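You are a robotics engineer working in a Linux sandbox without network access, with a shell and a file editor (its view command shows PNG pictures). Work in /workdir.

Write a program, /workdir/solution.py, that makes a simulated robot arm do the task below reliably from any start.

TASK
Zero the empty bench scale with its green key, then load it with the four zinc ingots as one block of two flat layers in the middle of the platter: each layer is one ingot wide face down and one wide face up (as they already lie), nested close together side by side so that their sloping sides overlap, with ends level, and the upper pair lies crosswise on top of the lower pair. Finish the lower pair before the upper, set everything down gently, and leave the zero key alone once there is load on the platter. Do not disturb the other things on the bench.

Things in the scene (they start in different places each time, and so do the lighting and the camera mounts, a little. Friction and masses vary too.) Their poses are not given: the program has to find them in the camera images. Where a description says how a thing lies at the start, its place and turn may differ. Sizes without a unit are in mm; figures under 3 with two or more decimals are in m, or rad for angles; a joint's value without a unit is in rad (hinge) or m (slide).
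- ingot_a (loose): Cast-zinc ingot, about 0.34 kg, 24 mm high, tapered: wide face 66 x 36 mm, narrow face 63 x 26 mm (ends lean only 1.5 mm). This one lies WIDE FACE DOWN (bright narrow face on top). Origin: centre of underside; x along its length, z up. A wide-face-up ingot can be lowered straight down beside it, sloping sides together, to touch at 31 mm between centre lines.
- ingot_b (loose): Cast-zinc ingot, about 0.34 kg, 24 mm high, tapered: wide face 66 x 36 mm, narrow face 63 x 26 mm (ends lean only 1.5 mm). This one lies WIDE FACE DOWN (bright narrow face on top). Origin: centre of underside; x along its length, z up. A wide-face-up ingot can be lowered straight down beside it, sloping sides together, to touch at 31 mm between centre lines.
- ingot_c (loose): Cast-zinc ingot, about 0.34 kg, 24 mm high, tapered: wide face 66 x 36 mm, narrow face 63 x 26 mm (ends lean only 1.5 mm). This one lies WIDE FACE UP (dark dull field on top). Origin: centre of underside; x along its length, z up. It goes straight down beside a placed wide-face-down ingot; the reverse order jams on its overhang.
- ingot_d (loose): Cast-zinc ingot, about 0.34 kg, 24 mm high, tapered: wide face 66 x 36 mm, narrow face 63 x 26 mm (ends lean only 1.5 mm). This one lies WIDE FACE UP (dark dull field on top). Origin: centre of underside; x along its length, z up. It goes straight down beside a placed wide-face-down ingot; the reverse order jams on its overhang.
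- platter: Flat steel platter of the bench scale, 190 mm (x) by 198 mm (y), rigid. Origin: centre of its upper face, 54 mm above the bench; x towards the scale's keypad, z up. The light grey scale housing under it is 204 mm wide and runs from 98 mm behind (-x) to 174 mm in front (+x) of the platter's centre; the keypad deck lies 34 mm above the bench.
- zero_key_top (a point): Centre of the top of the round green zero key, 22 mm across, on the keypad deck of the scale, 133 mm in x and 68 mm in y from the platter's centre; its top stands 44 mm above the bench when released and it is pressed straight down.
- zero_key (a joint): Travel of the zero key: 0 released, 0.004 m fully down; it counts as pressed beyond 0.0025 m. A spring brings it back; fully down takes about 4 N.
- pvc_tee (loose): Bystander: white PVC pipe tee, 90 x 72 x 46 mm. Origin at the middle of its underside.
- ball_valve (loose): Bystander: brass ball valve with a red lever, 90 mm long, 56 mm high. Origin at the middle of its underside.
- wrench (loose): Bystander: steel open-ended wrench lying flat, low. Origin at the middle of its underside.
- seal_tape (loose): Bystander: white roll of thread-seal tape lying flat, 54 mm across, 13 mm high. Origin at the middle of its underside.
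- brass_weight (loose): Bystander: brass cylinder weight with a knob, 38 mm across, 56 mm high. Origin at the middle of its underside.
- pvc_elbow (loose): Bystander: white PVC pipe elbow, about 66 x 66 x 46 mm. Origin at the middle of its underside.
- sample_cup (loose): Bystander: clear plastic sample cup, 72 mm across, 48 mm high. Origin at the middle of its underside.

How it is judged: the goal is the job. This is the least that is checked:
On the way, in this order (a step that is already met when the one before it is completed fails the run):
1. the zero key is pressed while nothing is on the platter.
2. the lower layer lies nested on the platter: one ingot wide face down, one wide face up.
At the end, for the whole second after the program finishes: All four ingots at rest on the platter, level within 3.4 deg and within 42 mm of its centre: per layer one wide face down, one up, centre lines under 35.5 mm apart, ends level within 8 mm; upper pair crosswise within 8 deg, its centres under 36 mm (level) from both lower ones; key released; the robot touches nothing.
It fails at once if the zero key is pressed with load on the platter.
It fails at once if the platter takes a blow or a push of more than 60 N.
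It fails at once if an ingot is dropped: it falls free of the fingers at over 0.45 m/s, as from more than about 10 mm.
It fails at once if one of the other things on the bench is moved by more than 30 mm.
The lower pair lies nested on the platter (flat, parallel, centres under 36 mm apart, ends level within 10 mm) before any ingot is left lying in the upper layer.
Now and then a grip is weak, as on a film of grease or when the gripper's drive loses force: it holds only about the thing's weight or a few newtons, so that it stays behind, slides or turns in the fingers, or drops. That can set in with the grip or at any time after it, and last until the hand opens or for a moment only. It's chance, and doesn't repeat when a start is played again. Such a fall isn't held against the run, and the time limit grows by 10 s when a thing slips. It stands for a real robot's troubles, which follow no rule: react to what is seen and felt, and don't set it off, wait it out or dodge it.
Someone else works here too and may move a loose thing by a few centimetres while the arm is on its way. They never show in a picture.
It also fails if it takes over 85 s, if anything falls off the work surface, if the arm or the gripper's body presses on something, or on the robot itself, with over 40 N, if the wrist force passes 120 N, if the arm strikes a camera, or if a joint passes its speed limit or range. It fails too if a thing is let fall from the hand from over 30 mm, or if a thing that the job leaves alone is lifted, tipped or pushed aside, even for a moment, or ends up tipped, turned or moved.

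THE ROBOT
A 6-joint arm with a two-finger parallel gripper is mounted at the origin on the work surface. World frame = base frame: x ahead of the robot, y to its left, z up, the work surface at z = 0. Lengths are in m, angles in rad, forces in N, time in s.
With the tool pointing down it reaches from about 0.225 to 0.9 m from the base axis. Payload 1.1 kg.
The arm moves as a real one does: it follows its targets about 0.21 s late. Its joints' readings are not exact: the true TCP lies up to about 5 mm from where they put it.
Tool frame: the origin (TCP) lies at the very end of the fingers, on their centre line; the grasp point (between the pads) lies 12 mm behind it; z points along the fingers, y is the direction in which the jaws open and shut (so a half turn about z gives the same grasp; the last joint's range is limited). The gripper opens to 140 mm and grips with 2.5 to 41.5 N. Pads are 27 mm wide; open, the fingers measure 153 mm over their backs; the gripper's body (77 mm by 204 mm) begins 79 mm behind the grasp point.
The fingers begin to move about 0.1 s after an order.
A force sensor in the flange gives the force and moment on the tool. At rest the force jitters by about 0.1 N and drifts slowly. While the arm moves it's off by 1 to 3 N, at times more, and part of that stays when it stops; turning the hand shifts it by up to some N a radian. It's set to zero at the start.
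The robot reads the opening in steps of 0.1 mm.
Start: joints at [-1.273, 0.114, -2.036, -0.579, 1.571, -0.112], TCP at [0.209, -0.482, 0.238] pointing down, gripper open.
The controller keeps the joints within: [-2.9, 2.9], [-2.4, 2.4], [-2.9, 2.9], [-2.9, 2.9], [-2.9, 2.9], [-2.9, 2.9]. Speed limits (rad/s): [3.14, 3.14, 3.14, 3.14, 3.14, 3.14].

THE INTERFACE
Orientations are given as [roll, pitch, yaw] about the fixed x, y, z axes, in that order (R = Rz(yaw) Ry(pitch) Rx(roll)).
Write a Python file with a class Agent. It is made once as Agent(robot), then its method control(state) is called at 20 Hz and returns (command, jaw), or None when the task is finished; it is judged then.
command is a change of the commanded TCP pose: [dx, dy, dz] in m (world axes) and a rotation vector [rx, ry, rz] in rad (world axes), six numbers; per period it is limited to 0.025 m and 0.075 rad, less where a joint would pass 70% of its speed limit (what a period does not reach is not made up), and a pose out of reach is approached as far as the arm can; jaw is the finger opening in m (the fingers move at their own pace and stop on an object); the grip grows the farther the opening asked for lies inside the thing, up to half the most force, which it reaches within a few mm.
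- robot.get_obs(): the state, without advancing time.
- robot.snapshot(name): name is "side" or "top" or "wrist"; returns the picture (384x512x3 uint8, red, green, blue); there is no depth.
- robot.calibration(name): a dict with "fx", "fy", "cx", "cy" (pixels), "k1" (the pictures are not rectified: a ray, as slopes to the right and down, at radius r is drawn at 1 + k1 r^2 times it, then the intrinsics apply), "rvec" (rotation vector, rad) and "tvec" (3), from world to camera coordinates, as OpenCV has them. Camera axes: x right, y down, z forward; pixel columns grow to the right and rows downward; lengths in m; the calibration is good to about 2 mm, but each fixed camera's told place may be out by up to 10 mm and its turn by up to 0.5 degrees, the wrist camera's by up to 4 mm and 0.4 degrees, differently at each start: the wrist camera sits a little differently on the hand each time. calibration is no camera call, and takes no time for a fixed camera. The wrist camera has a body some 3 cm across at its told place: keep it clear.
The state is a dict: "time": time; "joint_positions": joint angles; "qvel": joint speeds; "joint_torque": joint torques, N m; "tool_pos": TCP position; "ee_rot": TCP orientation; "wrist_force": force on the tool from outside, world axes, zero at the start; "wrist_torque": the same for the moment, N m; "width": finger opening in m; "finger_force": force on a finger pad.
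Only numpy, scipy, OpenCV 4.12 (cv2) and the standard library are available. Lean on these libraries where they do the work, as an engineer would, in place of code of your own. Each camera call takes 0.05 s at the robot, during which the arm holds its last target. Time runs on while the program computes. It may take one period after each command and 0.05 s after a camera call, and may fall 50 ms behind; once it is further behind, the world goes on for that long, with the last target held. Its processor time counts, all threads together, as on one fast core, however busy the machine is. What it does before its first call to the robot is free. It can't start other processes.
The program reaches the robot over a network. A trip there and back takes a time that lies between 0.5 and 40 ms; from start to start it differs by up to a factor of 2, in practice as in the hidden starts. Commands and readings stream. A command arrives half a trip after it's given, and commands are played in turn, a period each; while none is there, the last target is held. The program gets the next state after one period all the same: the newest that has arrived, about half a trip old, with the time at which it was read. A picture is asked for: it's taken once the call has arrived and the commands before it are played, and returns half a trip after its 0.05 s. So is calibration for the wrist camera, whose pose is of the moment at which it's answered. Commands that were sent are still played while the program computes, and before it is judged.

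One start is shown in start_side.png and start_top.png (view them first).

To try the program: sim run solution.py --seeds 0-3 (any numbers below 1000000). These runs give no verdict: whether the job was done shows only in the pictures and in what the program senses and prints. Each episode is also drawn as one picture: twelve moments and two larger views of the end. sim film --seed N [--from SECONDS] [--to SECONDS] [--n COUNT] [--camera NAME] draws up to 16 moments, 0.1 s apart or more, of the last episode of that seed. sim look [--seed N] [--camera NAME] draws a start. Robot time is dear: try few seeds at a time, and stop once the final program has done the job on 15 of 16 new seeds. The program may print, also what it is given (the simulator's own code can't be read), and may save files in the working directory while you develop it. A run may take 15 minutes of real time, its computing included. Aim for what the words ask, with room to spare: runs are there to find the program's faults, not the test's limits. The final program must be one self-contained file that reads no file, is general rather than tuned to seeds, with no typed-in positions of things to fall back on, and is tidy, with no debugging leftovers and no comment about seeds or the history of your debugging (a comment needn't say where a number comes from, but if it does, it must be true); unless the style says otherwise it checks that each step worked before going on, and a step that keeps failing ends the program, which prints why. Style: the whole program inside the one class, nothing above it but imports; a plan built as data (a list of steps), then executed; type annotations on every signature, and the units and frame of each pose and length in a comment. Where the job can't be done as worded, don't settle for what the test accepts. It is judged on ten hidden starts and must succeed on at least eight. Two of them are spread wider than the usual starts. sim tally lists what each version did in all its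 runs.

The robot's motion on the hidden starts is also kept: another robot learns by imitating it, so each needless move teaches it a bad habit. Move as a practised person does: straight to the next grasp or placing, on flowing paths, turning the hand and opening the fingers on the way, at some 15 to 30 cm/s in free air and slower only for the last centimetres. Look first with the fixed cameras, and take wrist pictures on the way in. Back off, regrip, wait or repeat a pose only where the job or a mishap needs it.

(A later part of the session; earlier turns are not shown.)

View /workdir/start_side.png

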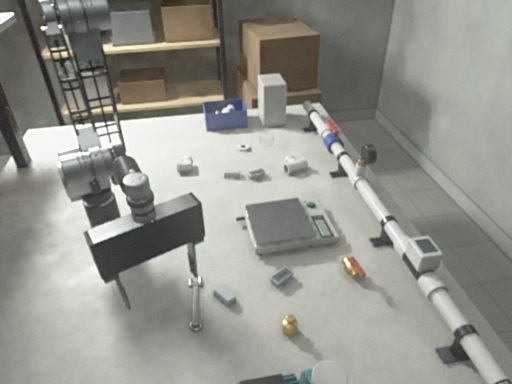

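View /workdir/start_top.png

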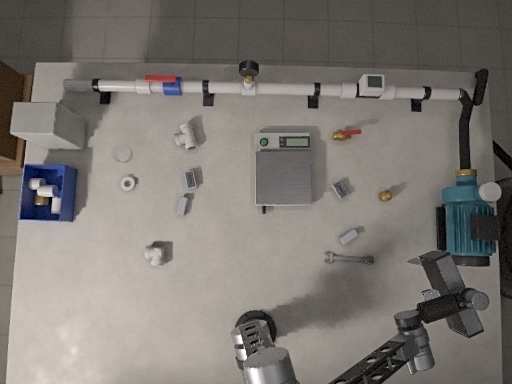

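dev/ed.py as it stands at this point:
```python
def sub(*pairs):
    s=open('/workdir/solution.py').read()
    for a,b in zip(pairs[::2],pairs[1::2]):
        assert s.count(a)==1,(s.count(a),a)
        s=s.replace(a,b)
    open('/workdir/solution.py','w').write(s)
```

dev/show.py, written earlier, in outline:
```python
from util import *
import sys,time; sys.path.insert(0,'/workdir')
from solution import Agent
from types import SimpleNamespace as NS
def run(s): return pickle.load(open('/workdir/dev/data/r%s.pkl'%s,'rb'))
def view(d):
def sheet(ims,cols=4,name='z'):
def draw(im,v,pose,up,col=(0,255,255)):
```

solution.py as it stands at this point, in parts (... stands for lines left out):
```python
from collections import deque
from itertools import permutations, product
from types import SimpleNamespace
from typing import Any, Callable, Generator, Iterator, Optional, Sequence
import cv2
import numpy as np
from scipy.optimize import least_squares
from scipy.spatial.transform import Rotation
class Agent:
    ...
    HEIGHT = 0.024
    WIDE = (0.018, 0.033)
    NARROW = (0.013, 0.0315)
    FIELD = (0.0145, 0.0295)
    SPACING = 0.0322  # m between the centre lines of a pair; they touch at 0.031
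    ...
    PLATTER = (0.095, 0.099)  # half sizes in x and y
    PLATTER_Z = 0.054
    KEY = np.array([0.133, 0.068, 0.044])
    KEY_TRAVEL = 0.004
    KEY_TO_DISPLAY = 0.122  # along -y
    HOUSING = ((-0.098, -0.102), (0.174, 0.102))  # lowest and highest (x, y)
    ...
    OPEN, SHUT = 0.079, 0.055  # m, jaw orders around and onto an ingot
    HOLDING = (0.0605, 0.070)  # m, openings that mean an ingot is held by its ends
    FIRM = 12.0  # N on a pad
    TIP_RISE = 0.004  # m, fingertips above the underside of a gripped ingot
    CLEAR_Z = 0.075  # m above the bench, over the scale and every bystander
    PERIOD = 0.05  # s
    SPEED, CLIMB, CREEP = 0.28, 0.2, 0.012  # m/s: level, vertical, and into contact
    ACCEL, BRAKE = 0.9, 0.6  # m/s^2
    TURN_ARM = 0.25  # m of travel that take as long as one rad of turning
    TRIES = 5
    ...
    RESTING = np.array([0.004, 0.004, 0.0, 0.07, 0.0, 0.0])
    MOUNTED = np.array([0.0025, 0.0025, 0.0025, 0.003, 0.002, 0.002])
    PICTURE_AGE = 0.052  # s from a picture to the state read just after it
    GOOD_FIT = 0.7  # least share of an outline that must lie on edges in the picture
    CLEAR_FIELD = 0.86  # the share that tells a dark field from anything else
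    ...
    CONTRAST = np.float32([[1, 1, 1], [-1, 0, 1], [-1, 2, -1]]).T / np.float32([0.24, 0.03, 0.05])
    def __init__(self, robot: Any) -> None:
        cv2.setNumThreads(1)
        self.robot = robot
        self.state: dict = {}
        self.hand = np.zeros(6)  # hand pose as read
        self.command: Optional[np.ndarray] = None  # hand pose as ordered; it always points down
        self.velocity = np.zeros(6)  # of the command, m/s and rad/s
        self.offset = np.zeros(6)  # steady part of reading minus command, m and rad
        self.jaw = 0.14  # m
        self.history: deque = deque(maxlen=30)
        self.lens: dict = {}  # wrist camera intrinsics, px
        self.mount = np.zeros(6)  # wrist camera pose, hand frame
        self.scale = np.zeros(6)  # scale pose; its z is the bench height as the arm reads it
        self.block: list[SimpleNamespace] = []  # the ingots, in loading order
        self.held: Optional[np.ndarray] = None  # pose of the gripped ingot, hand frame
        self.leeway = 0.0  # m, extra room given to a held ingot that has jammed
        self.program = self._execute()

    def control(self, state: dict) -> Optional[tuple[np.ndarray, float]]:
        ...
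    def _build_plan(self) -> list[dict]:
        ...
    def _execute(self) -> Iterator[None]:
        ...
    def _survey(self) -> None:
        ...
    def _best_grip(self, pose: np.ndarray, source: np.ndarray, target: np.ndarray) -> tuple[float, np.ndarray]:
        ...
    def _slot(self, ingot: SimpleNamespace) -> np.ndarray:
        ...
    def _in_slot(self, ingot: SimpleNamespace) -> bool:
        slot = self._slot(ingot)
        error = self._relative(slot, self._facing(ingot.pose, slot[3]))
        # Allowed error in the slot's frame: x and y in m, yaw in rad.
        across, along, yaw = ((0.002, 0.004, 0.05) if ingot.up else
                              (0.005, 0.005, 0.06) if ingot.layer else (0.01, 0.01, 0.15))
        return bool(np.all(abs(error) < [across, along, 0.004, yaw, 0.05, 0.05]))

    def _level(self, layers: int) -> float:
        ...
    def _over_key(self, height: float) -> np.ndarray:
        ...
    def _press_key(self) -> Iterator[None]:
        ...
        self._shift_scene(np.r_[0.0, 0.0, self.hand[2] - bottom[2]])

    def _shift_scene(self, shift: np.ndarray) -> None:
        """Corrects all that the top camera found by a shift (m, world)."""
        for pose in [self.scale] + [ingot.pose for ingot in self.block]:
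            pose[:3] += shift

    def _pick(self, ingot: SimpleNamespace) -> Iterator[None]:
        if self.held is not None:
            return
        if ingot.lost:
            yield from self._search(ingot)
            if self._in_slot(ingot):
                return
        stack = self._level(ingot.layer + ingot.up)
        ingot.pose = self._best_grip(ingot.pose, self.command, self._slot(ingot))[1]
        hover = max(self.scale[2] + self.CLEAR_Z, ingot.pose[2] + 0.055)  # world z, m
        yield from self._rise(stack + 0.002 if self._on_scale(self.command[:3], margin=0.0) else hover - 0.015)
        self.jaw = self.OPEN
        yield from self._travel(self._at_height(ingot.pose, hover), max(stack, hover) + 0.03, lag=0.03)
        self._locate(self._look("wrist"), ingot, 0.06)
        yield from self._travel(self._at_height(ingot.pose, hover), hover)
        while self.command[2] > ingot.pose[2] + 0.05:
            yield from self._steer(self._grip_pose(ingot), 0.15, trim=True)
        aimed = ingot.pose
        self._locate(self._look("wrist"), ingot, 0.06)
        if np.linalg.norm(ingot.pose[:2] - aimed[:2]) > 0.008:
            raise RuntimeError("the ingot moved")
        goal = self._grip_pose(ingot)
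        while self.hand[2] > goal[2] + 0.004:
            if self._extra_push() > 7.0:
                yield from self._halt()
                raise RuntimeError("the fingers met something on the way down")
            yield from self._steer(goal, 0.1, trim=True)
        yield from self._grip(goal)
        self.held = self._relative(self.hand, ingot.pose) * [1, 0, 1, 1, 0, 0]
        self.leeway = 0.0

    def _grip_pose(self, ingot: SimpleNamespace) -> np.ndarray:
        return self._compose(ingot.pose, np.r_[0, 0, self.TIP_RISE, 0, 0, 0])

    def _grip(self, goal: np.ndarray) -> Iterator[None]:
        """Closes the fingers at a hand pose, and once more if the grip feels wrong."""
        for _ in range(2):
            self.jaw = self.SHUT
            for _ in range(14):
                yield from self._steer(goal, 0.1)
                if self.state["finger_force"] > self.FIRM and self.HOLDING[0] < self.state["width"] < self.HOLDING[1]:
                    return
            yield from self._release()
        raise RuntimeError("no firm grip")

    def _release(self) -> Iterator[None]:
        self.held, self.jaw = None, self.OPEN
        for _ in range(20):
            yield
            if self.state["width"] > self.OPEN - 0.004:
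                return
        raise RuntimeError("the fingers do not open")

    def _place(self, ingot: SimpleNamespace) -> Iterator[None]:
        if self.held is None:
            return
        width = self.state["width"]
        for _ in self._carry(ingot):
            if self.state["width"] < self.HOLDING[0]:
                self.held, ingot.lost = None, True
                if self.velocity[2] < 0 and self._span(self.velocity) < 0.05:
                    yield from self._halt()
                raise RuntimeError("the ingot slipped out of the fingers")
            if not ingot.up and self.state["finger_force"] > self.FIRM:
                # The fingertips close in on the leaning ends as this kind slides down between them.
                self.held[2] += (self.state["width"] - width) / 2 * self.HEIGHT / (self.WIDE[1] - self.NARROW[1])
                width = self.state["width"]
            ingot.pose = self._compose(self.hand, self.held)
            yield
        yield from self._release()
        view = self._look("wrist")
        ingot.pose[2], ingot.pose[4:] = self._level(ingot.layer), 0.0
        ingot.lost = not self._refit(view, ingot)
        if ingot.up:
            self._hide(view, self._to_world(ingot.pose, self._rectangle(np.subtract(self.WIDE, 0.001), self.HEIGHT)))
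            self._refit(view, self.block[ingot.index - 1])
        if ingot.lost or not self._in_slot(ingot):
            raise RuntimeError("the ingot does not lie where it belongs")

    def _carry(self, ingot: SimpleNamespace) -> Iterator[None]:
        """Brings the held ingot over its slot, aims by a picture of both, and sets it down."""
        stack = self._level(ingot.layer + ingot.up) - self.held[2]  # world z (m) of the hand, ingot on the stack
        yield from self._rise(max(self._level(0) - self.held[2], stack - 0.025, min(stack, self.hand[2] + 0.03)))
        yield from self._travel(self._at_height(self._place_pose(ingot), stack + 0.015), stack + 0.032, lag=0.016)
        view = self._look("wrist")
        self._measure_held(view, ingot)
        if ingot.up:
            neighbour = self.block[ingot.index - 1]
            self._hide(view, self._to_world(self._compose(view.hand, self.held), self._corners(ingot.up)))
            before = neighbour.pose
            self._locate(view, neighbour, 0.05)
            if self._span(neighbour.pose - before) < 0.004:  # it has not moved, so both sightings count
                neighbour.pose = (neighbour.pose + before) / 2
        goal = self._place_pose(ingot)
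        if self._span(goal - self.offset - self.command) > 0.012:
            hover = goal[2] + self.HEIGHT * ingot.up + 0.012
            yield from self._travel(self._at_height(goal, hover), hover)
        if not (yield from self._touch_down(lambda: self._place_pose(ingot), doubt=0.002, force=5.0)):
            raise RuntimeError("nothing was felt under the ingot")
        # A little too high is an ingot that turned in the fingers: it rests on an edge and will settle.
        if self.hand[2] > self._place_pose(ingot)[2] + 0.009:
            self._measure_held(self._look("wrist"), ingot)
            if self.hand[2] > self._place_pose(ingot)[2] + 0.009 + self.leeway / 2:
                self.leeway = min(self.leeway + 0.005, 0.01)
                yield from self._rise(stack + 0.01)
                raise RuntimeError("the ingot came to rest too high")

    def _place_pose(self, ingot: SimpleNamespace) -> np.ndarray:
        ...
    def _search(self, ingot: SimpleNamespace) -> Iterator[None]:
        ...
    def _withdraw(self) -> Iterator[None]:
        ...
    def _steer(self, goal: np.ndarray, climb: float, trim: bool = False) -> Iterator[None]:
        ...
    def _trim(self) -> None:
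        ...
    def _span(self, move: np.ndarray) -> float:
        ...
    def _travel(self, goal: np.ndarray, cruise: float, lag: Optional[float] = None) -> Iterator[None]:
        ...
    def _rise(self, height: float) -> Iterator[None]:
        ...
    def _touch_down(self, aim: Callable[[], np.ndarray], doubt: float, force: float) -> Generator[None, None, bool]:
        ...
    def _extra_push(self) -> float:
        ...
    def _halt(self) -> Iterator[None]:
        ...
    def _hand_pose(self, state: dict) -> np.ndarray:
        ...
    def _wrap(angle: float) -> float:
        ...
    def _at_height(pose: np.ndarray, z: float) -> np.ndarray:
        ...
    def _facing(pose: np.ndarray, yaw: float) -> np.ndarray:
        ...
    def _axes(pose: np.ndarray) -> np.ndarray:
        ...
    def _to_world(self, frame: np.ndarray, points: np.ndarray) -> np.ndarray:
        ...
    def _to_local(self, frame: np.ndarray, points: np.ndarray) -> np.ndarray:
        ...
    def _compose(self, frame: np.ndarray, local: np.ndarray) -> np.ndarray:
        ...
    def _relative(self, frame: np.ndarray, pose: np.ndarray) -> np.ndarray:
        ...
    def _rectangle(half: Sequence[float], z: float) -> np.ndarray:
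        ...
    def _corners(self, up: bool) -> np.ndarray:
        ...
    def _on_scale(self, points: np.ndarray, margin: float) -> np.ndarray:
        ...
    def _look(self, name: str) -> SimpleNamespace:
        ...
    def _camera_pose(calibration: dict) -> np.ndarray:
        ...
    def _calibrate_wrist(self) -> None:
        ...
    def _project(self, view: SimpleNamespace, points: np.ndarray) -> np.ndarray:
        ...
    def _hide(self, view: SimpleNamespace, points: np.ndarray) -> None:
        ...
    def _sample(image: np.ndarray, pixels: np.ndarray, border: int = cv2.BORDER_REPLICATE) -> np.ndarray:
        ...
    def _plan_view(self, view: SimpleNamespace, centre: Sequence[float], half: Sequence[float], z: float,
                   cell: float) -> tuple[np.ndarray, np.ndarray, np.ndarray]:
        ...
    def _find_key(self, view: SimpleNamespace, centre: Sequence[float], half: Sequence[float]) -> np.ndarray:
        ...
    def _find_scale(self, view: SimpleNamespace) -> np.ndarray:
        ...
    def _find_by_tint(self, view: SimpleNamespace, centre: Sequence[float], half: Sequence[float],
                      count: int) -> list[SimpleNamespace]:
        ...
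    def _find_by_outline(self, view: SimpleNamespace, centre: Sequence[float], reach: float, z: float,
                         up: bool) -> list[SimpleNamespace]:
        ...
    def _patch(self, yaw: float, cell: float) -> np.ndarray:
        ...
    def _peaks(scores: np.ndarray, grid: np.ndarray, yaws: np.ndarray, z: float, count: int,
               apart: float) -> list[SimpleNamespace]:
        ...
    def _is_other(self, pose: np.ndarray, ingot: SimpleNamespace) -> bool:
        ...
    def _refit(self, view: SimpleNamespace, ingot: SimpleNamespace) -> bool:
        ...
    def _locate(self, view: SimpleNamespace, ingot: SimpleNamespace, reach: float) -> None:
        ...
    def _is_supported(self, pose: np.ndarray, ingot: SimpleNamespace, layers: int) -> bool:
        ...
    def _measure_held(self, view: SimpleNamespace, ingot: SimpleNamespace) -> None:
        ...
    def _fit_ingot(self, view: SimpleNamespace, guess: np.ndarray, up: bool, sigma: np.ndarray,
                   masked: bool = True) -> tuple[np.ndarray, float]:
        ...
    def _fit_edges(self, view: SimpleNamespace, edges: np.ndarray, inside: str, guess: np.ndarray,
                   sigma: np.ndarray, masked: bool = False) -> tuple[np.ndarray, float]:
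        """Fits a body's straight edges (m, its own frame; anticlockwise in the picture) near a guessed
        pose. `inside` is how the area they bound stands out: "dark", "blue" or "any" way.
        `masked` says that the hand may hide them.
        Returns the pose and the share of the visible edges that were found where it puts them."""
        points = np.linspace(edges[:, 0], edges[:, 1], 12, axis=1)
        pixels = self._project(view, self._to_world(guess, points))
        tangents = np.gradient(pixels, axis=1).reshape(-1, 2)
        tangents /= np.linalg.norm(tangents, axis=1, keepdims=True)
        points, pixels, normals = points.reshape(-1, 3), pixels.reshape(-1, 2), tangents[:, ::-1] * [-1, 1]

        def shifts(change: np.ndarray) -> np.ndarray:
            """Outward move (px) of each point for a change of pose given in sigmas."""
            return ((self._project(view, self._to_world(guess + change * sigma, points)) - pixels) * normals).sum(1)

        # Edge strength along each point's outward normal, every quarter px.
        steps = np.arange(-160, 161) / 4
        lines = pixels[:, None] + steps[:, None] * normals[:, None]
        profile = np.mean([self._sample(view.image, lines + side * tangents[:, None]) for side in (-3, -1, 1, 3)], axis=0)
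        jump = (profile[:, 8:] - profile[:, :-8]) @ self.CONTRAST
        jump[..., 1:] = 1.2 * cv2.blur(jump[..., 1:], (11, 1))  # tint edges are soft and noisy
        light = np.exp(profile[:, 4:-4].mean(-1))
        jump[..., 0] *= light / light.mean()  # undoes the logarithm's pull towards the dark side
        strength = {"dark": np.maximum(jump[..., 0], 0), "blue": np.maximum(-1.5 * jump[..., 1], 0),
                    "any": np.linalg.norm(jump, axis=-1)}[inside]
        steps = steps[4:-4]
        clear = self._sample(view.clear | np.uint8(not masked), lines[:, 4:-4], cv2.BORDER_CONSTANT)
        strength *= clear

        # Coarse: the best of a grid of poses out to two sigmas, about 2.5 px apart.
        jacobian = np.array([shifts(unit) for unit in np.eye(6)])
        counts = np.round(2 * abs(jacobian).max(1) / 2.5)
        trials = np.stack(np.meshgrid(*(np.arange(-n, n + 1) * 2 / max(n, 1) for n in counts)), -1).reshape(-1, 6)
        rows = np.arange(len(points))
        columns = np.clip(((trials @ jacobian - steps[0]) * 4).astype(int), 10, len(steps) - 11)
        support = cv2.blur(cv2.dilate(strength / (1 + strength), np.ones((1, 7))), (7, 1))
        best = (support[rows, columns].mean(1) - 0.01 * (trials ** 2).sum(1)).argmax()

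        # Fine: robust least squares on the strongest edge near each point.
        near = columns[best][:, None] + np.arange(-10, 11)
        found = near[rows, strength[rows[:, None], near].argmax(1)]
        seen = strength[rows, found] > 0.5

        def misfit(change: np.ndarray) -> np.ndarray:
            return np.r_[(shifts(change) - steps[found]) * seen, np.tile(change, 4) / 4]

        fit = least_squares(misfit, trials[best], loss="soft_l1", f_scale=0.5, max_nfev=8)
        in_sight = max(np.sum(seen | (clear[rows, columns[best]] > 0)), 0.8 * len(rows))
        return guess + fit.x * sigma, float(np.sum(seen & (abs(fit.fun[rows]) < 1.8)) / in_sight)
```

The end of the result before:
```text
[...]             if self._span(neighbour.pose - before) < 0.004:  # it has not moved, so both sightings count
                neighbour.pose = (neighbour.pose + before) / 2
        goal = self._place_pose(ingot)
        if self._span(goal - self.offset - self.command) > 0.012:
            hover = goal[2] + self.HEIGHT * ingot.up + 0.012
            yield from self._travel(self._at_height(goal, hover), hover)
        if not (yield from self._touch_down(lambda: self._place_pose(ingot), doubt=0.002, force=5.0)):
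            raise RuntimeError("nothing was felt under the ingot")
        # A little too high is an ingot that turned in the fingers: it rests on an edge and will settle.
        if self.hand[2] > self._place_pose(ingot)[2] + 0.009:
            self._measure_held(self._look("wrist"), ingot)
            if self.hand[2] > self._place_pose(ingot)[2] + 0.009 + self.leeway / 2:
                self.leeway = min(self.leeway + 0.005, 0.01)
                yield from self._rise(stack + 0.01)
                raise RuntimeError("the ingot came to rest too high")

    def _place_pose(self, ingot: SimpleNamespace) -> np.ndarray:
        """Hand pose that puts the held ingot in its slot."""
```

```bash
cd /workdir/dev; python3 - <<'E'
from ed import sub
sub("""                    yield from self._halt()
                raise RuntimeError("the ingot slipped""","""                    yield from self._halt()
                else:
                    yield
                raise RuntimeError("the ingot slipped""",
"for _ in range(14):","for _ in range(9):",
"""        profile = np.mean([self._sample(view.image, lines + side * tangents[:, None]) for side in (-3, -1, 1, 3)], axis=0)
""","""        profile = sum(self._sample(view.image, lines + side * tangents[:, None]) for side in (-3, -1, 1, 3)) / 4
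""",
"""    def _pick(self, ingot: SimpleNamespace) -> Iterator[None]:
""","""    def _pick(self, ingot: SimpleNamespace) -> Iterator[None]:
        \"\"\"Grips an ingot, aiming by two wrist pictures on the way in; nothing to do if it is held or in place.\"\"\"
""",
"""    def _place(self, ingot: SimpleNamespace) -> Iterator[None]:
""","""    def _place(self, ingot: SimpleNamespace) -> Iterator[None]:
        \"\"\"Carries the held ingot to its slot while feeling for slips, lets go, and checks how it lies.\"\"\"
""",
"""    def _grip_pose(self, ingot: SimpleNamespace) -> np.ndarray:
""","""    def _grip_pose(self, ingot: SimpleNamespace) -> np.ndarray:
        \"\"\"Hand pose with the pads at an ingot's ends.\"\"\"
""",
"        stack = self._level(ingot.layer + ingot.up)\n","        stack = self._level(ingot.layer + ingot.up)  # world z (m) of the top of what is loaded so far\n",
"""        return bool(np.all(abs(error) < [across, along, 0.004, yaw, 0.05, 0.05]))""","""        return bool(np.all(abs(error[:4]) < [across, along, self.HEIGHT / 2, yaw]))""",
"deque(maxlen=30)","deque(maxlen=30)  # per period: time, command, hand pose, upward force")
E
cd ..; awk 'length>120' solution.py; sim run solution.py --seeds 100-107
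```

```text
seed 100: ran (32.87 s, 0.14 s of it while the program computed)
  peaks (forces smoothed over 0.04 s; joint_speed as a share of its limit): {'wrist_N': 17.5, 'joint_speed': 0.4}
  printed:
    Done: centre lines 31.8 mm apart below, 31.8 mm above.
seed 101: ran (32.58 s, 0.14 s of it while the program computed)
  peaks (forces smoothed over 0.04 s; joint_speed as a share of its limit): {'wrist_N': 18.35, 'joint_speed': 0.45}
  printed:
    Done: centre lines 31.8 mm apart below, 32.4 mm above.
seed 102: ran (32.76 s, 0.19 s of it while the program computed)
  peaks (forces smoothed over 0.04 s; joint_speed as a share of its limit): {'wrist_N': 20.29, 'joint_speed': 0.52}; upsets: ['ingot_a was moved 26 mm at 1.4 s']
  printed:
    Done: centre lines 31.8 mm apart below, 31.8 mm above.
seed 103: ran (35.36 s, 0.25 s of it while the program computed)
  peaks (forces smoothed over 0.04 s; joint_speed as a share of its limit): {'wrist_N': 21.84, 'joint_speed': 0.4}; upsets: ['ingot_a was moved 18 mm at 1.8 s']
  printed:
    27.6 s, place upper ingot, wide face up: the ingot slipped out of the fingers
    Done: centre lines 32.5 mm apart below, 32.9 mm above.
seed 104: ran (33.35 s, 0.14 s of it while the program computed)
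  peaks (forces smoothed over 0.04 s; joint_speed as a share of its limit): {'wrist_N': 18.55, 'joint_speed': 0.4}
  printed:
    Done: centre lines 31.5 mm apart below, 32.3 mm above.
seed 105: ran (36.68 s, 0.15 s of it while the program computed)
  peaks (forces smoothed over 0.04 s; joint_speed as a share of its limit): {'wrist_N': 19.01, 'joint_speed': 0.35}; upsets: ['ingot_a was moved 29 mm at 6.0 s']
  printed:
    22.6 s, place upper ingot, wide face down: the ingot slipped out of the fingers
    Done: centre lines 31.1 mm apart below, 32.8 mm above.
seed 106: ran (34.66 s, 0.13 s of it while the program computed)
  peaks (forces smoothed over 0.04 s; joint_speed as a share of its limit): {'wrist_N': 19.1, 'joint_speed': 0.41}
  printed:
    Done: centre lines 32.2 mm apart below, 31.8 mm above.
seed 107: ran (32.7 s, 0.12 s of it while the program computed)
  peaks (forces smoothed over 0.04 s; joint_speed as a share of its limit): {'wrist_N': 17.39, 'joint_speed': 0.34}
  printed:
    Done: centre lines 31.0 mm apart below, 31.8 mm above.
seed 100 drawn, picture: /workdir/pics/film_54_100.png
seed 101 drawn, picture: /workdir/pics/film_54_101.png
seed 102 drawn, picture: /workdir/pics/film_54_102.png
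seed 103 drawn, picture: /workdir/pics/film_54_103.png
seed 104 drawn, picture: /workdir/pics/film_54_104.png
seed 105 drawn, picture: /workdir/pics/film_54_105.png
seed 106 drawn, picture: /workdir/pics/film_54_106.png
seed 107 drawn, picture: /workdir/pics/film_54_107.png
8 run
```

View /workdir/pics/film_54_103.png

```bash
cd /workdir; f=$(sim film --seed 103 --from 15 --to 35.3 --n 16 --camera wrist | sed 's/picture: //'); cp $f pics/z.png; echo $f
```

View /workdir/pics/z.png

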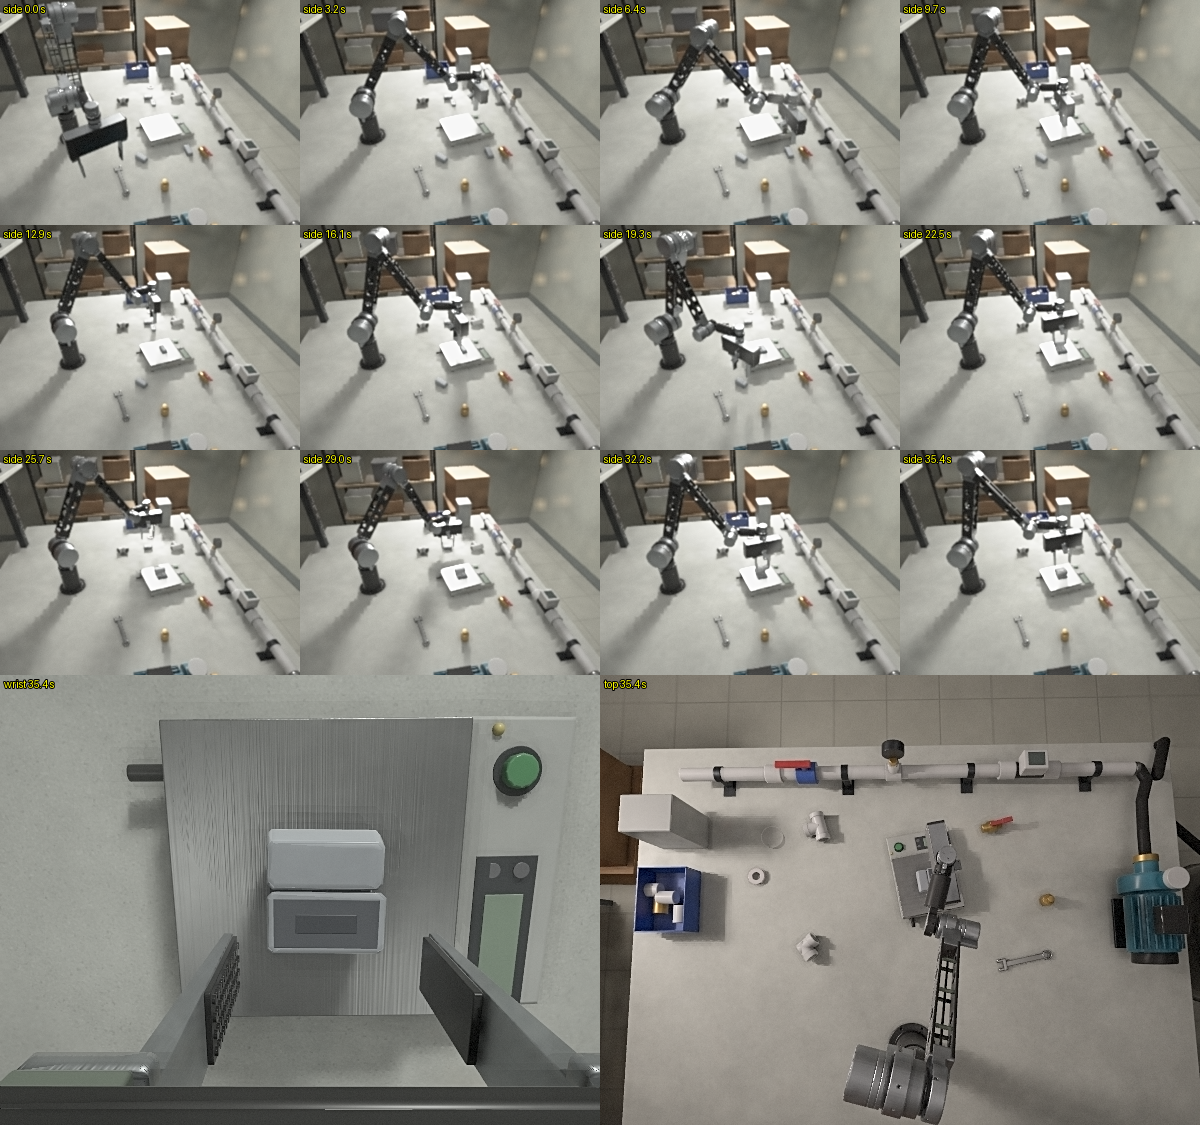

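```text
/workdir/pics/part_1_103.png
```

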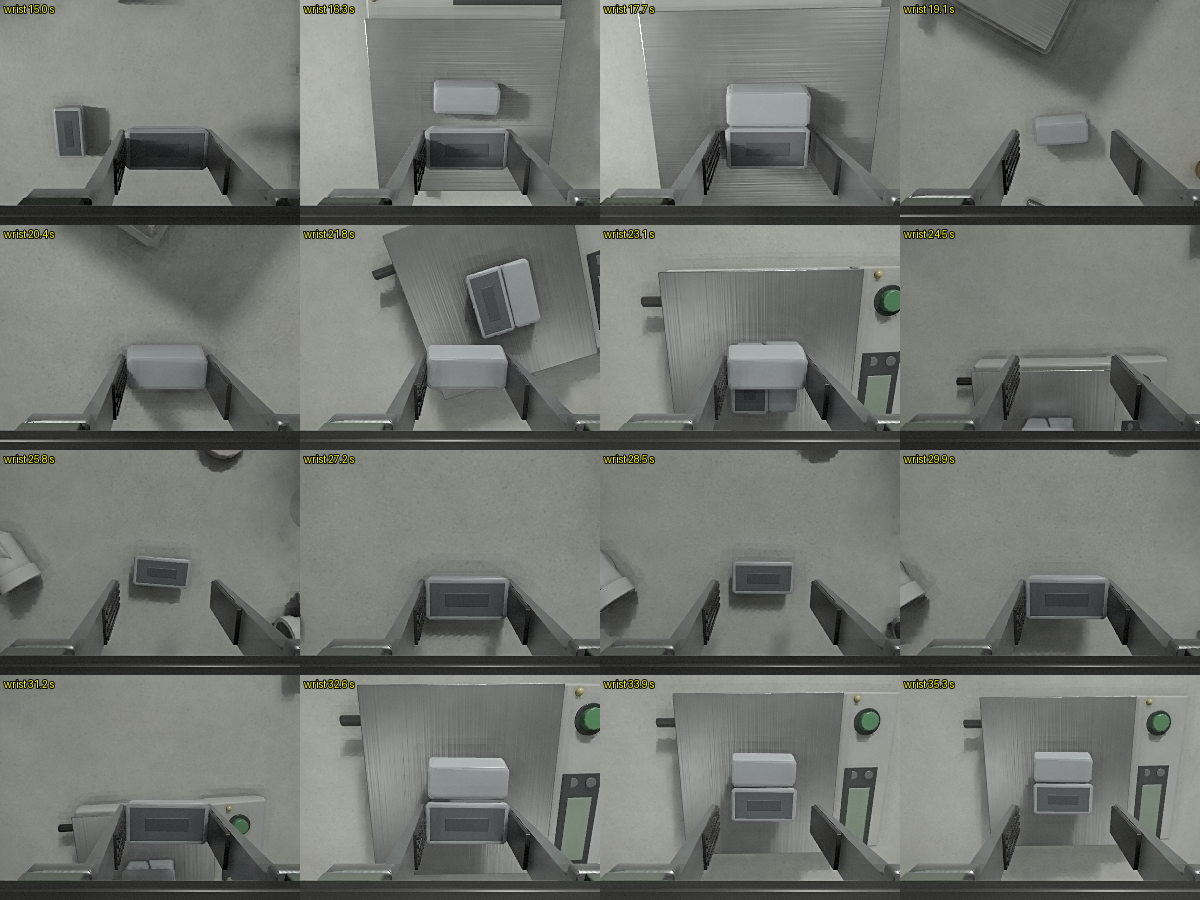

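```bash
cd /workdir; sim run solution.py --seeds 108-115 | grep -v drawn
for s in $(seq 100 115); do
 cp $(sim film --seed $s --from 15.5 --to 23 --n 16 --camera wrist | sed 's/picture: //') dev/data/low_$s.png
 cp $(sim film --seed $s --n 2 --camera top | sed 's/picture: //') dev/data/top_$s.png
done
cd dev; python3 - <<'E'
from show import *
import glob
o=[]
for s in range(100,116):
    im=cv2.imread(sorted(glob.glob('../pics/film_*_%d.png'%s))[-1])[690:1060,110:560].copy();cv2.putText(im,str(s),(5,25),0,.8,(0,255,255),2);o.append(im)
sheet(o,4)
print(cv2.imread('data/low_100.png').shape,cv2.imread('data/top_100.png').shape)
E
```

View /workdir/pics/z.png

```text
seed 108: ran (35.19 s, 0.22 s of it while the program computed)
  peaks (forces smoothed over 0.04 s; joint_speed as a share of its limit): {'wrist_N': 20.42, 'joint_speed': 0.33}; upsets: ['ingot_a was moved 27 mm at 1.1 s']
  printed:
    Done: centre lines 31.8 mm apart below, 31.8 mm above.
seed 109: ran (33.25 s, 0.14 s of it while the program computed)
  peaks (forces smoothed over 0.04 s; joint_speed as a share of its limit): {'wrist_N': 21.04, 'joint_speed': 0.52}
  printed:
    Done: centre lines 32.3 mm apart below, 33.7 mm above.
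seed 110: ran (34.39 s, 0.15 s of it while the program computed)
  peaks (forces smoothed over 0.04 s; joint_speed as a share of its limit): {'wrist_N': 20.17, 'joint_speed': 0.51}
  printed:
    Done: centre lines 31.6 mm apart below, 31.7 mm above.
seed 111: ran (33.32 s, 0.15 s of it while the program computed)
  peaks (forces smoothed over 0.04 s; joint_speed as a share of its limit): {'wrist_N': 17.59, 'joint_speed': 0.33}
  printed:
    Done: centre lines 32.0 mm apart below, 32.1 mm above.
seed 112: ran (35.33 s, 0.13 s of it while the program computed)
  peaks (forces smoothed over 0.04 s; joint_speed as a share of its limit): {'wrist_N': 21.43, 'joint_speed': 0.46}
  printed:
    15.6 s, place lower ingot, wide face up: the ingot slipped out of the fingers
    Done: centre lines 31.6 mm apart below, 31.7 mm above.
seed 113: ran (33.53 s, 0.15 s of it while the program computed)
  peaks (forces smoothed over 0.04 s; joint_speed as a share of its limit): {'wrist_N': 25.12, 'joint_speed': 0.4}
  printed:
    Done: centre lines 32.2 mm apart below, 33.5 mm above.
seed 114: ran (34.05 s, 0.15 s of it while the program computed)
  peaks (forces smoothed over 0.04 s; joint_speed as a share of its limit): {'wrist_N': 19.86, 'joint_speed': 0.33}
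  printed:
    Done: centre lines 31.7 mm apart below, 32.1 mm above.
seed 115: ran (35.84 s, 0.14 s of it while the program computed)
  peaks (forces smoothed over 0.04 s; joint_speed as a share of its limit): {'wrist_N': 19.16, 'joint_speed': 0.54}
  printed:
    8.2 s, place lower ingot, wide face down: the ingot slipped out of the fingers
    16.5 s, place lower ingot, wide face up: the ingot slipped out of the fingers
    Done: centre lines 31.7 mm apart below, 31.8 mm above.
8 run
(900, 1200, 3) (450, 1200, 3)
```

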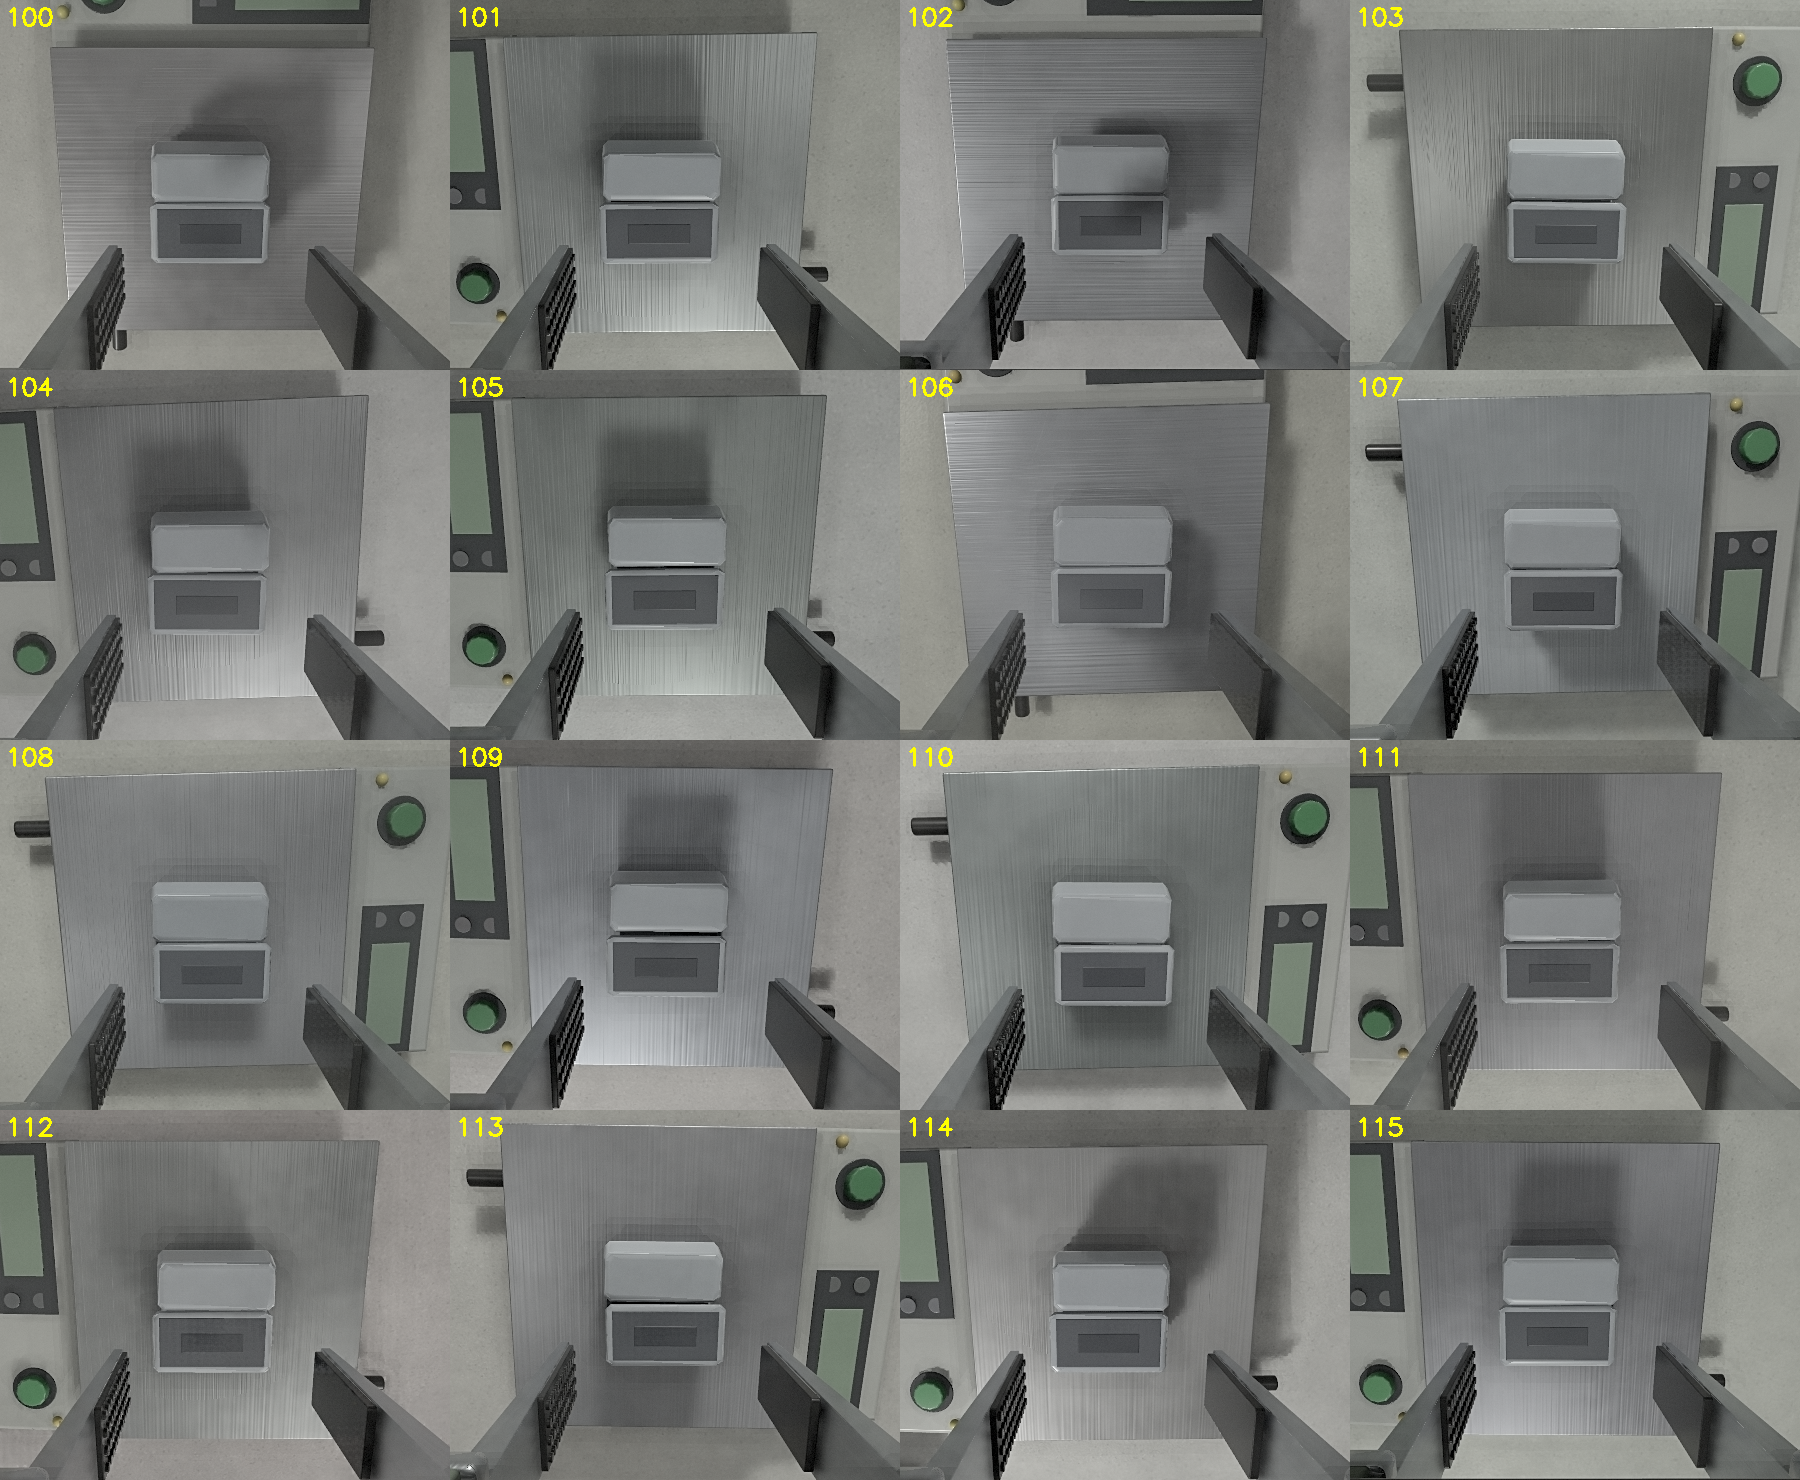

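```bash
cd /workdir/dev; python3 - <<'E'
from show import *
o=[];t=[]
for s in range(100,116):
    im=cv2.imread('data/low_%d.png'%s);k0=7 if s in(112,115) else 2
    r=np.hstack([im[(k//4)*225+50:(k//4)*225+185,(k%4)*300+108:(k%4)*300+228] for k in range(k0,k0+8)]).copy();cv2.putText(r,str(s),(2,14),0,.5,(0,255,255));o.append(r)
    im=cv2.imread('data/top_%d.png'%s,0);a,b=im[70:340,90:540],im[70:340,690:1140];r=np.dstack([a,a,b]).copy();cv2.putText(r,str(s),(5,262),0,.6,(0,255,255));t.append(np.clip(r*1.3,0,255).astype('u1'))
sheet(o,2);sheet(t,4,'t')
E
cd ..; sim tally | tail -12; python3 - <<'E'
import ast,re
src=open('/workdir/solution.py').read();t=ast.parse(src)
print([type(n).__name__ for n in t.body])
for f in ast.walk(t):
    if isinstance(f,ast.FunctionDef):
        if f.returns is None or any(a.annotation is None and a.arg!='self' for a in f.args.args): print('unannotated',f.name)
        if len(re.findall(r'\b'+f.name+r'\b',src))<2: print('once',f.name)
print([c for c in set(re.findall(r'\b[A-Z_]{4,}\b',src)) if 'self.'+c not in src and 'cv2.'+c not in src], 'seed' in src, len(src.splitlines()))
E
```

View /workdir/pics/z.png

View /workdir/pics/t.png

```text
version 1, dev/probe0.py: 24 runs, on seeds 0-23; peak wrist force 0 N, highest fall 0 mm, largest shift of a thing to be left alone 0 mm
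version 2, dev/probe1.py: 1 runs, on seeds 4; peak wrist force 1 N, highest fall 0 mm, largest shift of a thing to be left alone 0 mm
version 3, dev/logged.py: 2 runs, on seeds 12-13; peak wrist force 76 N, highest fall 6 mm, largest shift of a thing to be left alone 0 mm
version 4, dev/logged.py: 2 runs, on seeds 18-19; peak wrist force 20 N, highest fall 0 mm, largest shift of a thing to be left alone 0 mm
version 5, dev/logged.py: 6 runs, on seeds 0-5; peak wrist force 24 N, highest fall 0 mm, largest shift of a thing to be left alone 0 mm
version 6, dev/logged.py: 5 runs, on seeds 0,6-7,15,18; peak wrist force 21 N, highest fall 0 mm, largest shift of a thing to be left alone 0 mm
version 7, dev/logged.py: 3 runs, on seeds 8-10; peak wrist force 22 N, highest fall 71 mm, largest shift of a thing to be left alone 0 mm
version 8, dev/logged.py: 3 runs, on seeds 8-10; peak wrist force 36 N, highest fall 93 mm, largest shift of a thing to be left alone 0 mm
version 9, solution.py as it stands: 16 runs, on seeds 100-115; peak wrist force 25 N, highest fall 0 mm, largest shift of a thing to be left alone 0 mm
['ImportFrom', 'ImportFrom', 'ImportFrom', 'ImportFrom', 'Import', 'Import', 'ImportFrom', 'ImportFrom', 'ClassDef']
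once __init__
once control
[] False 765
```

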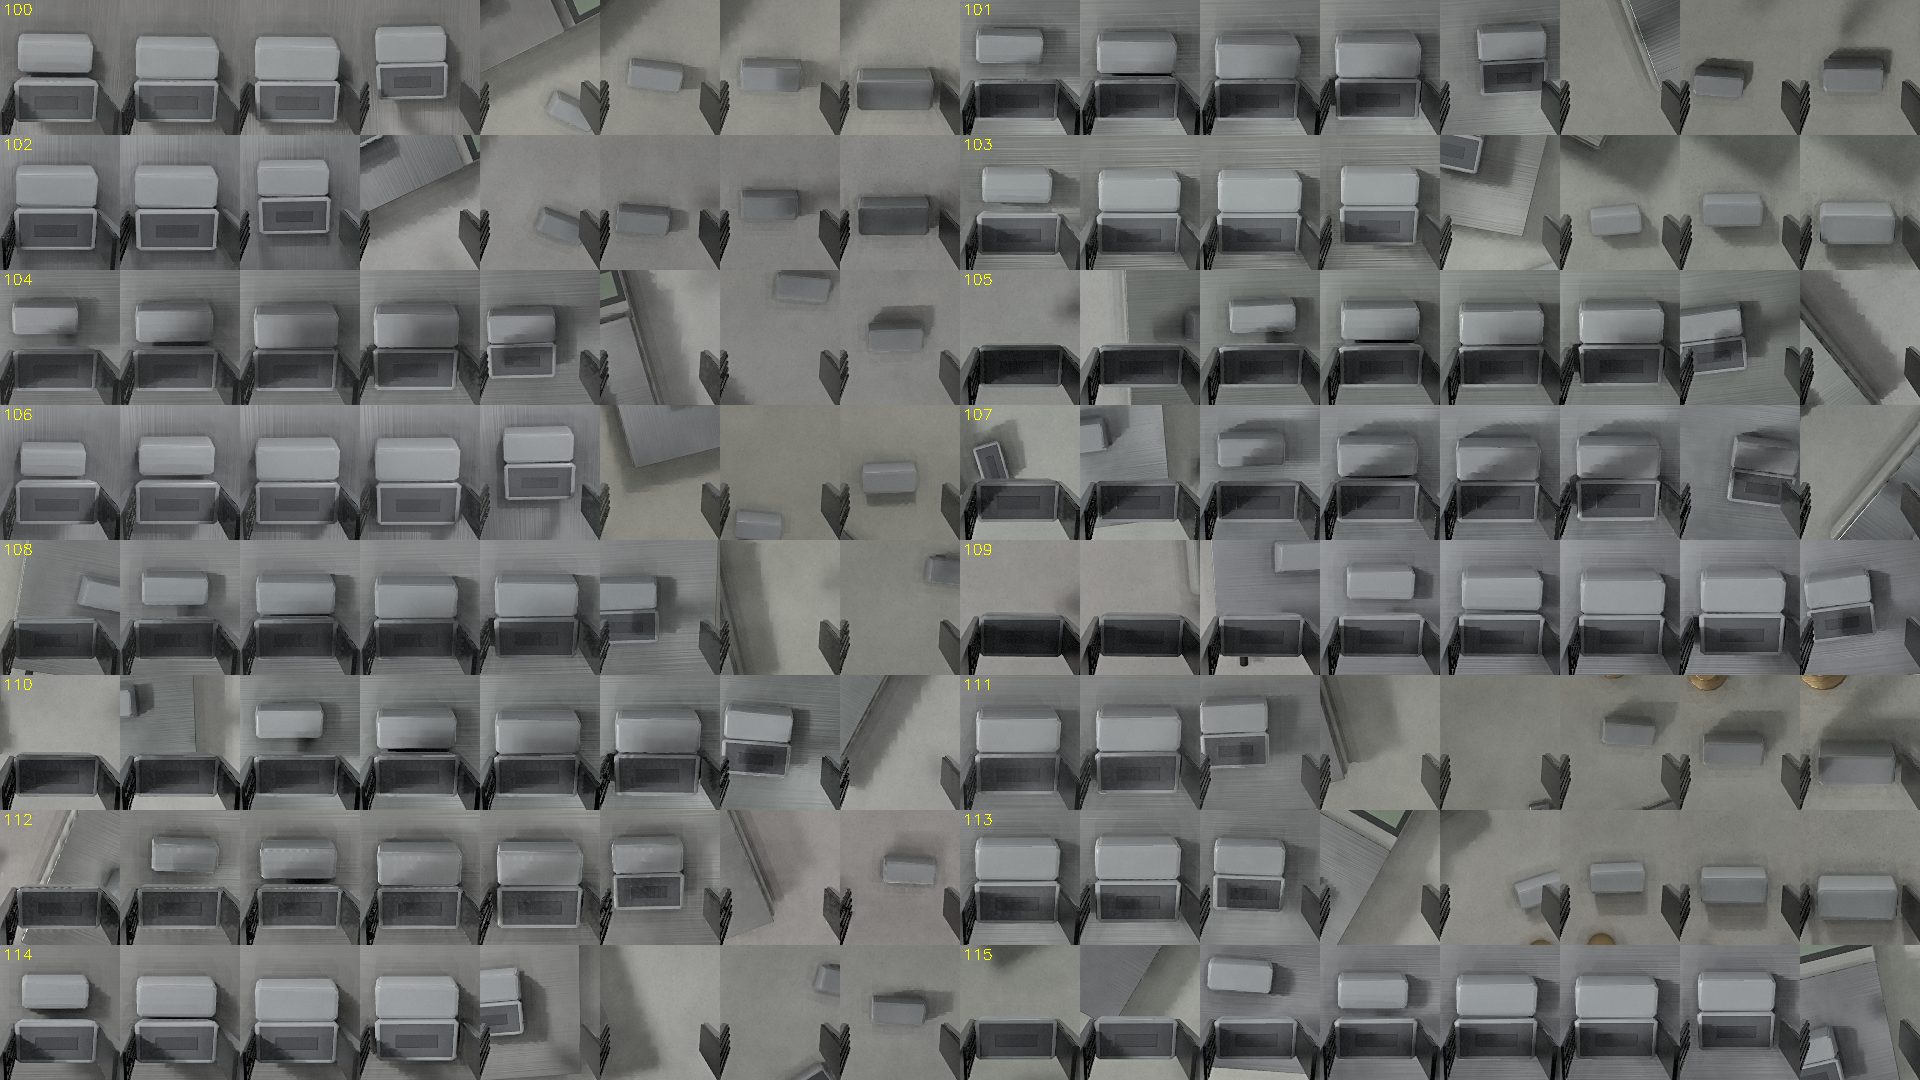

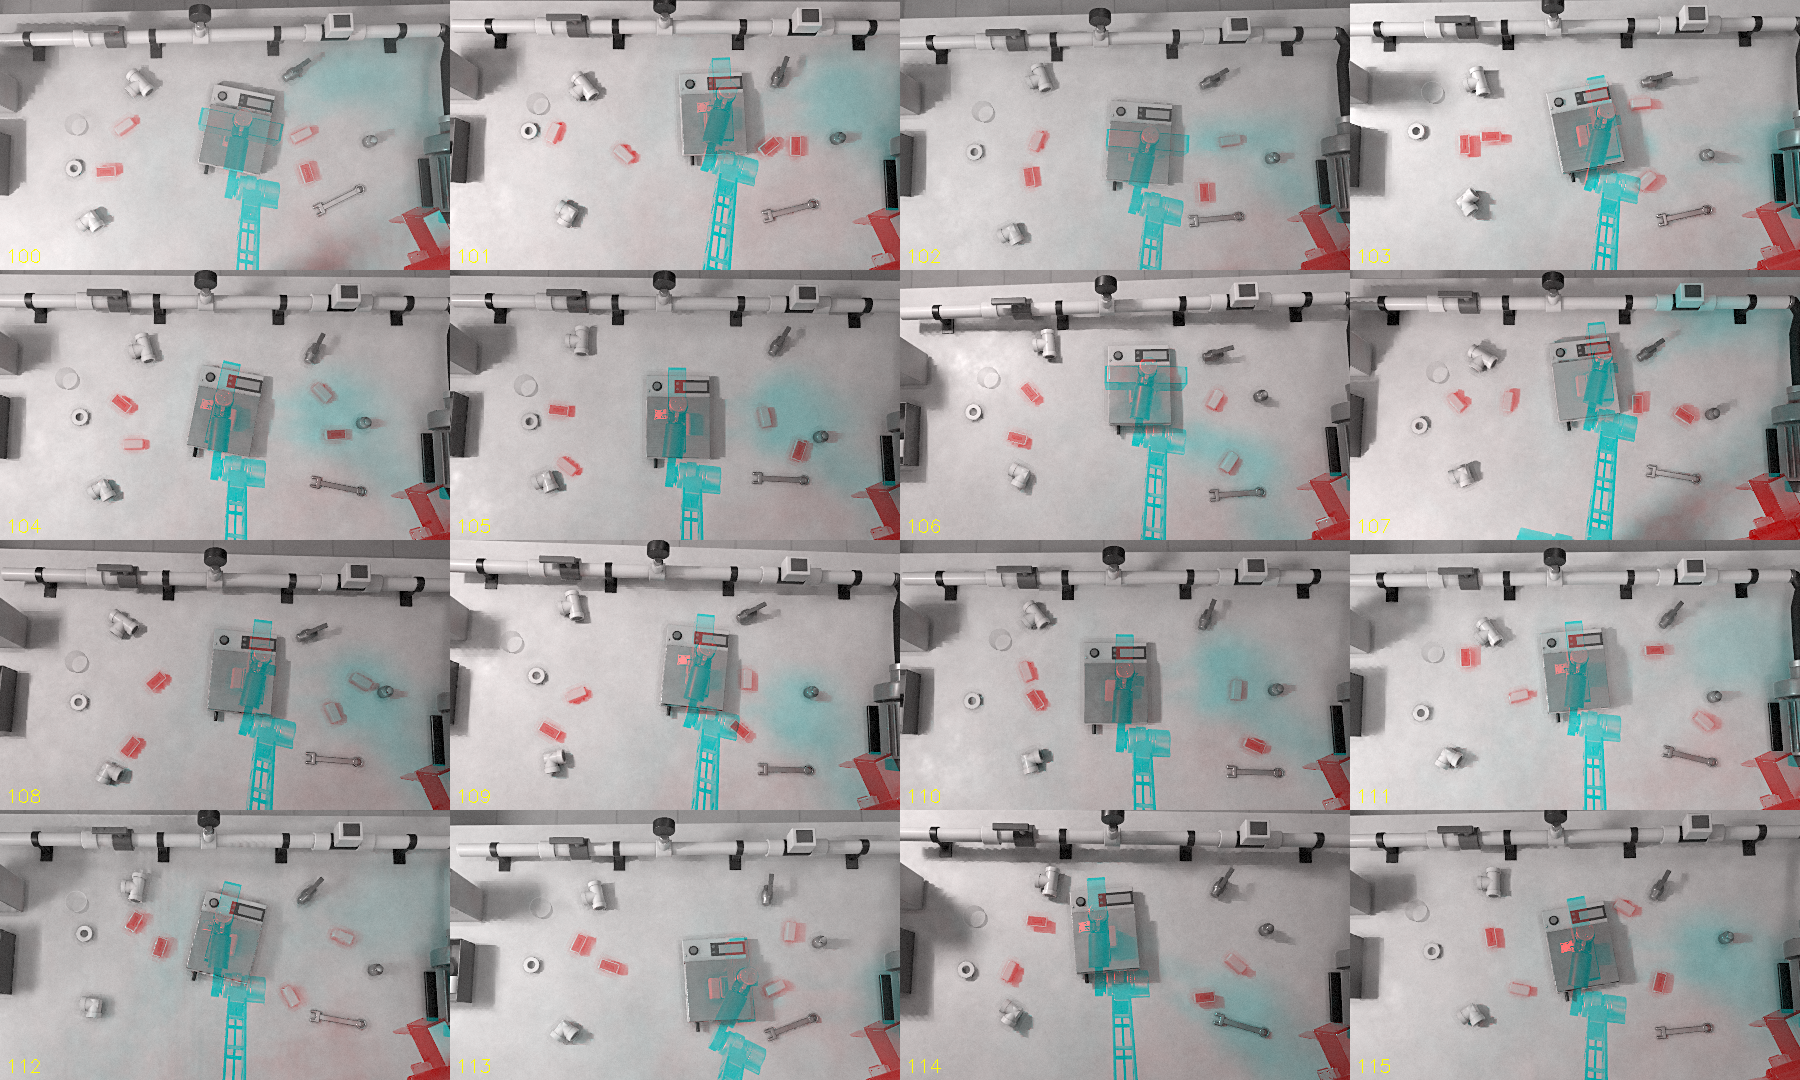

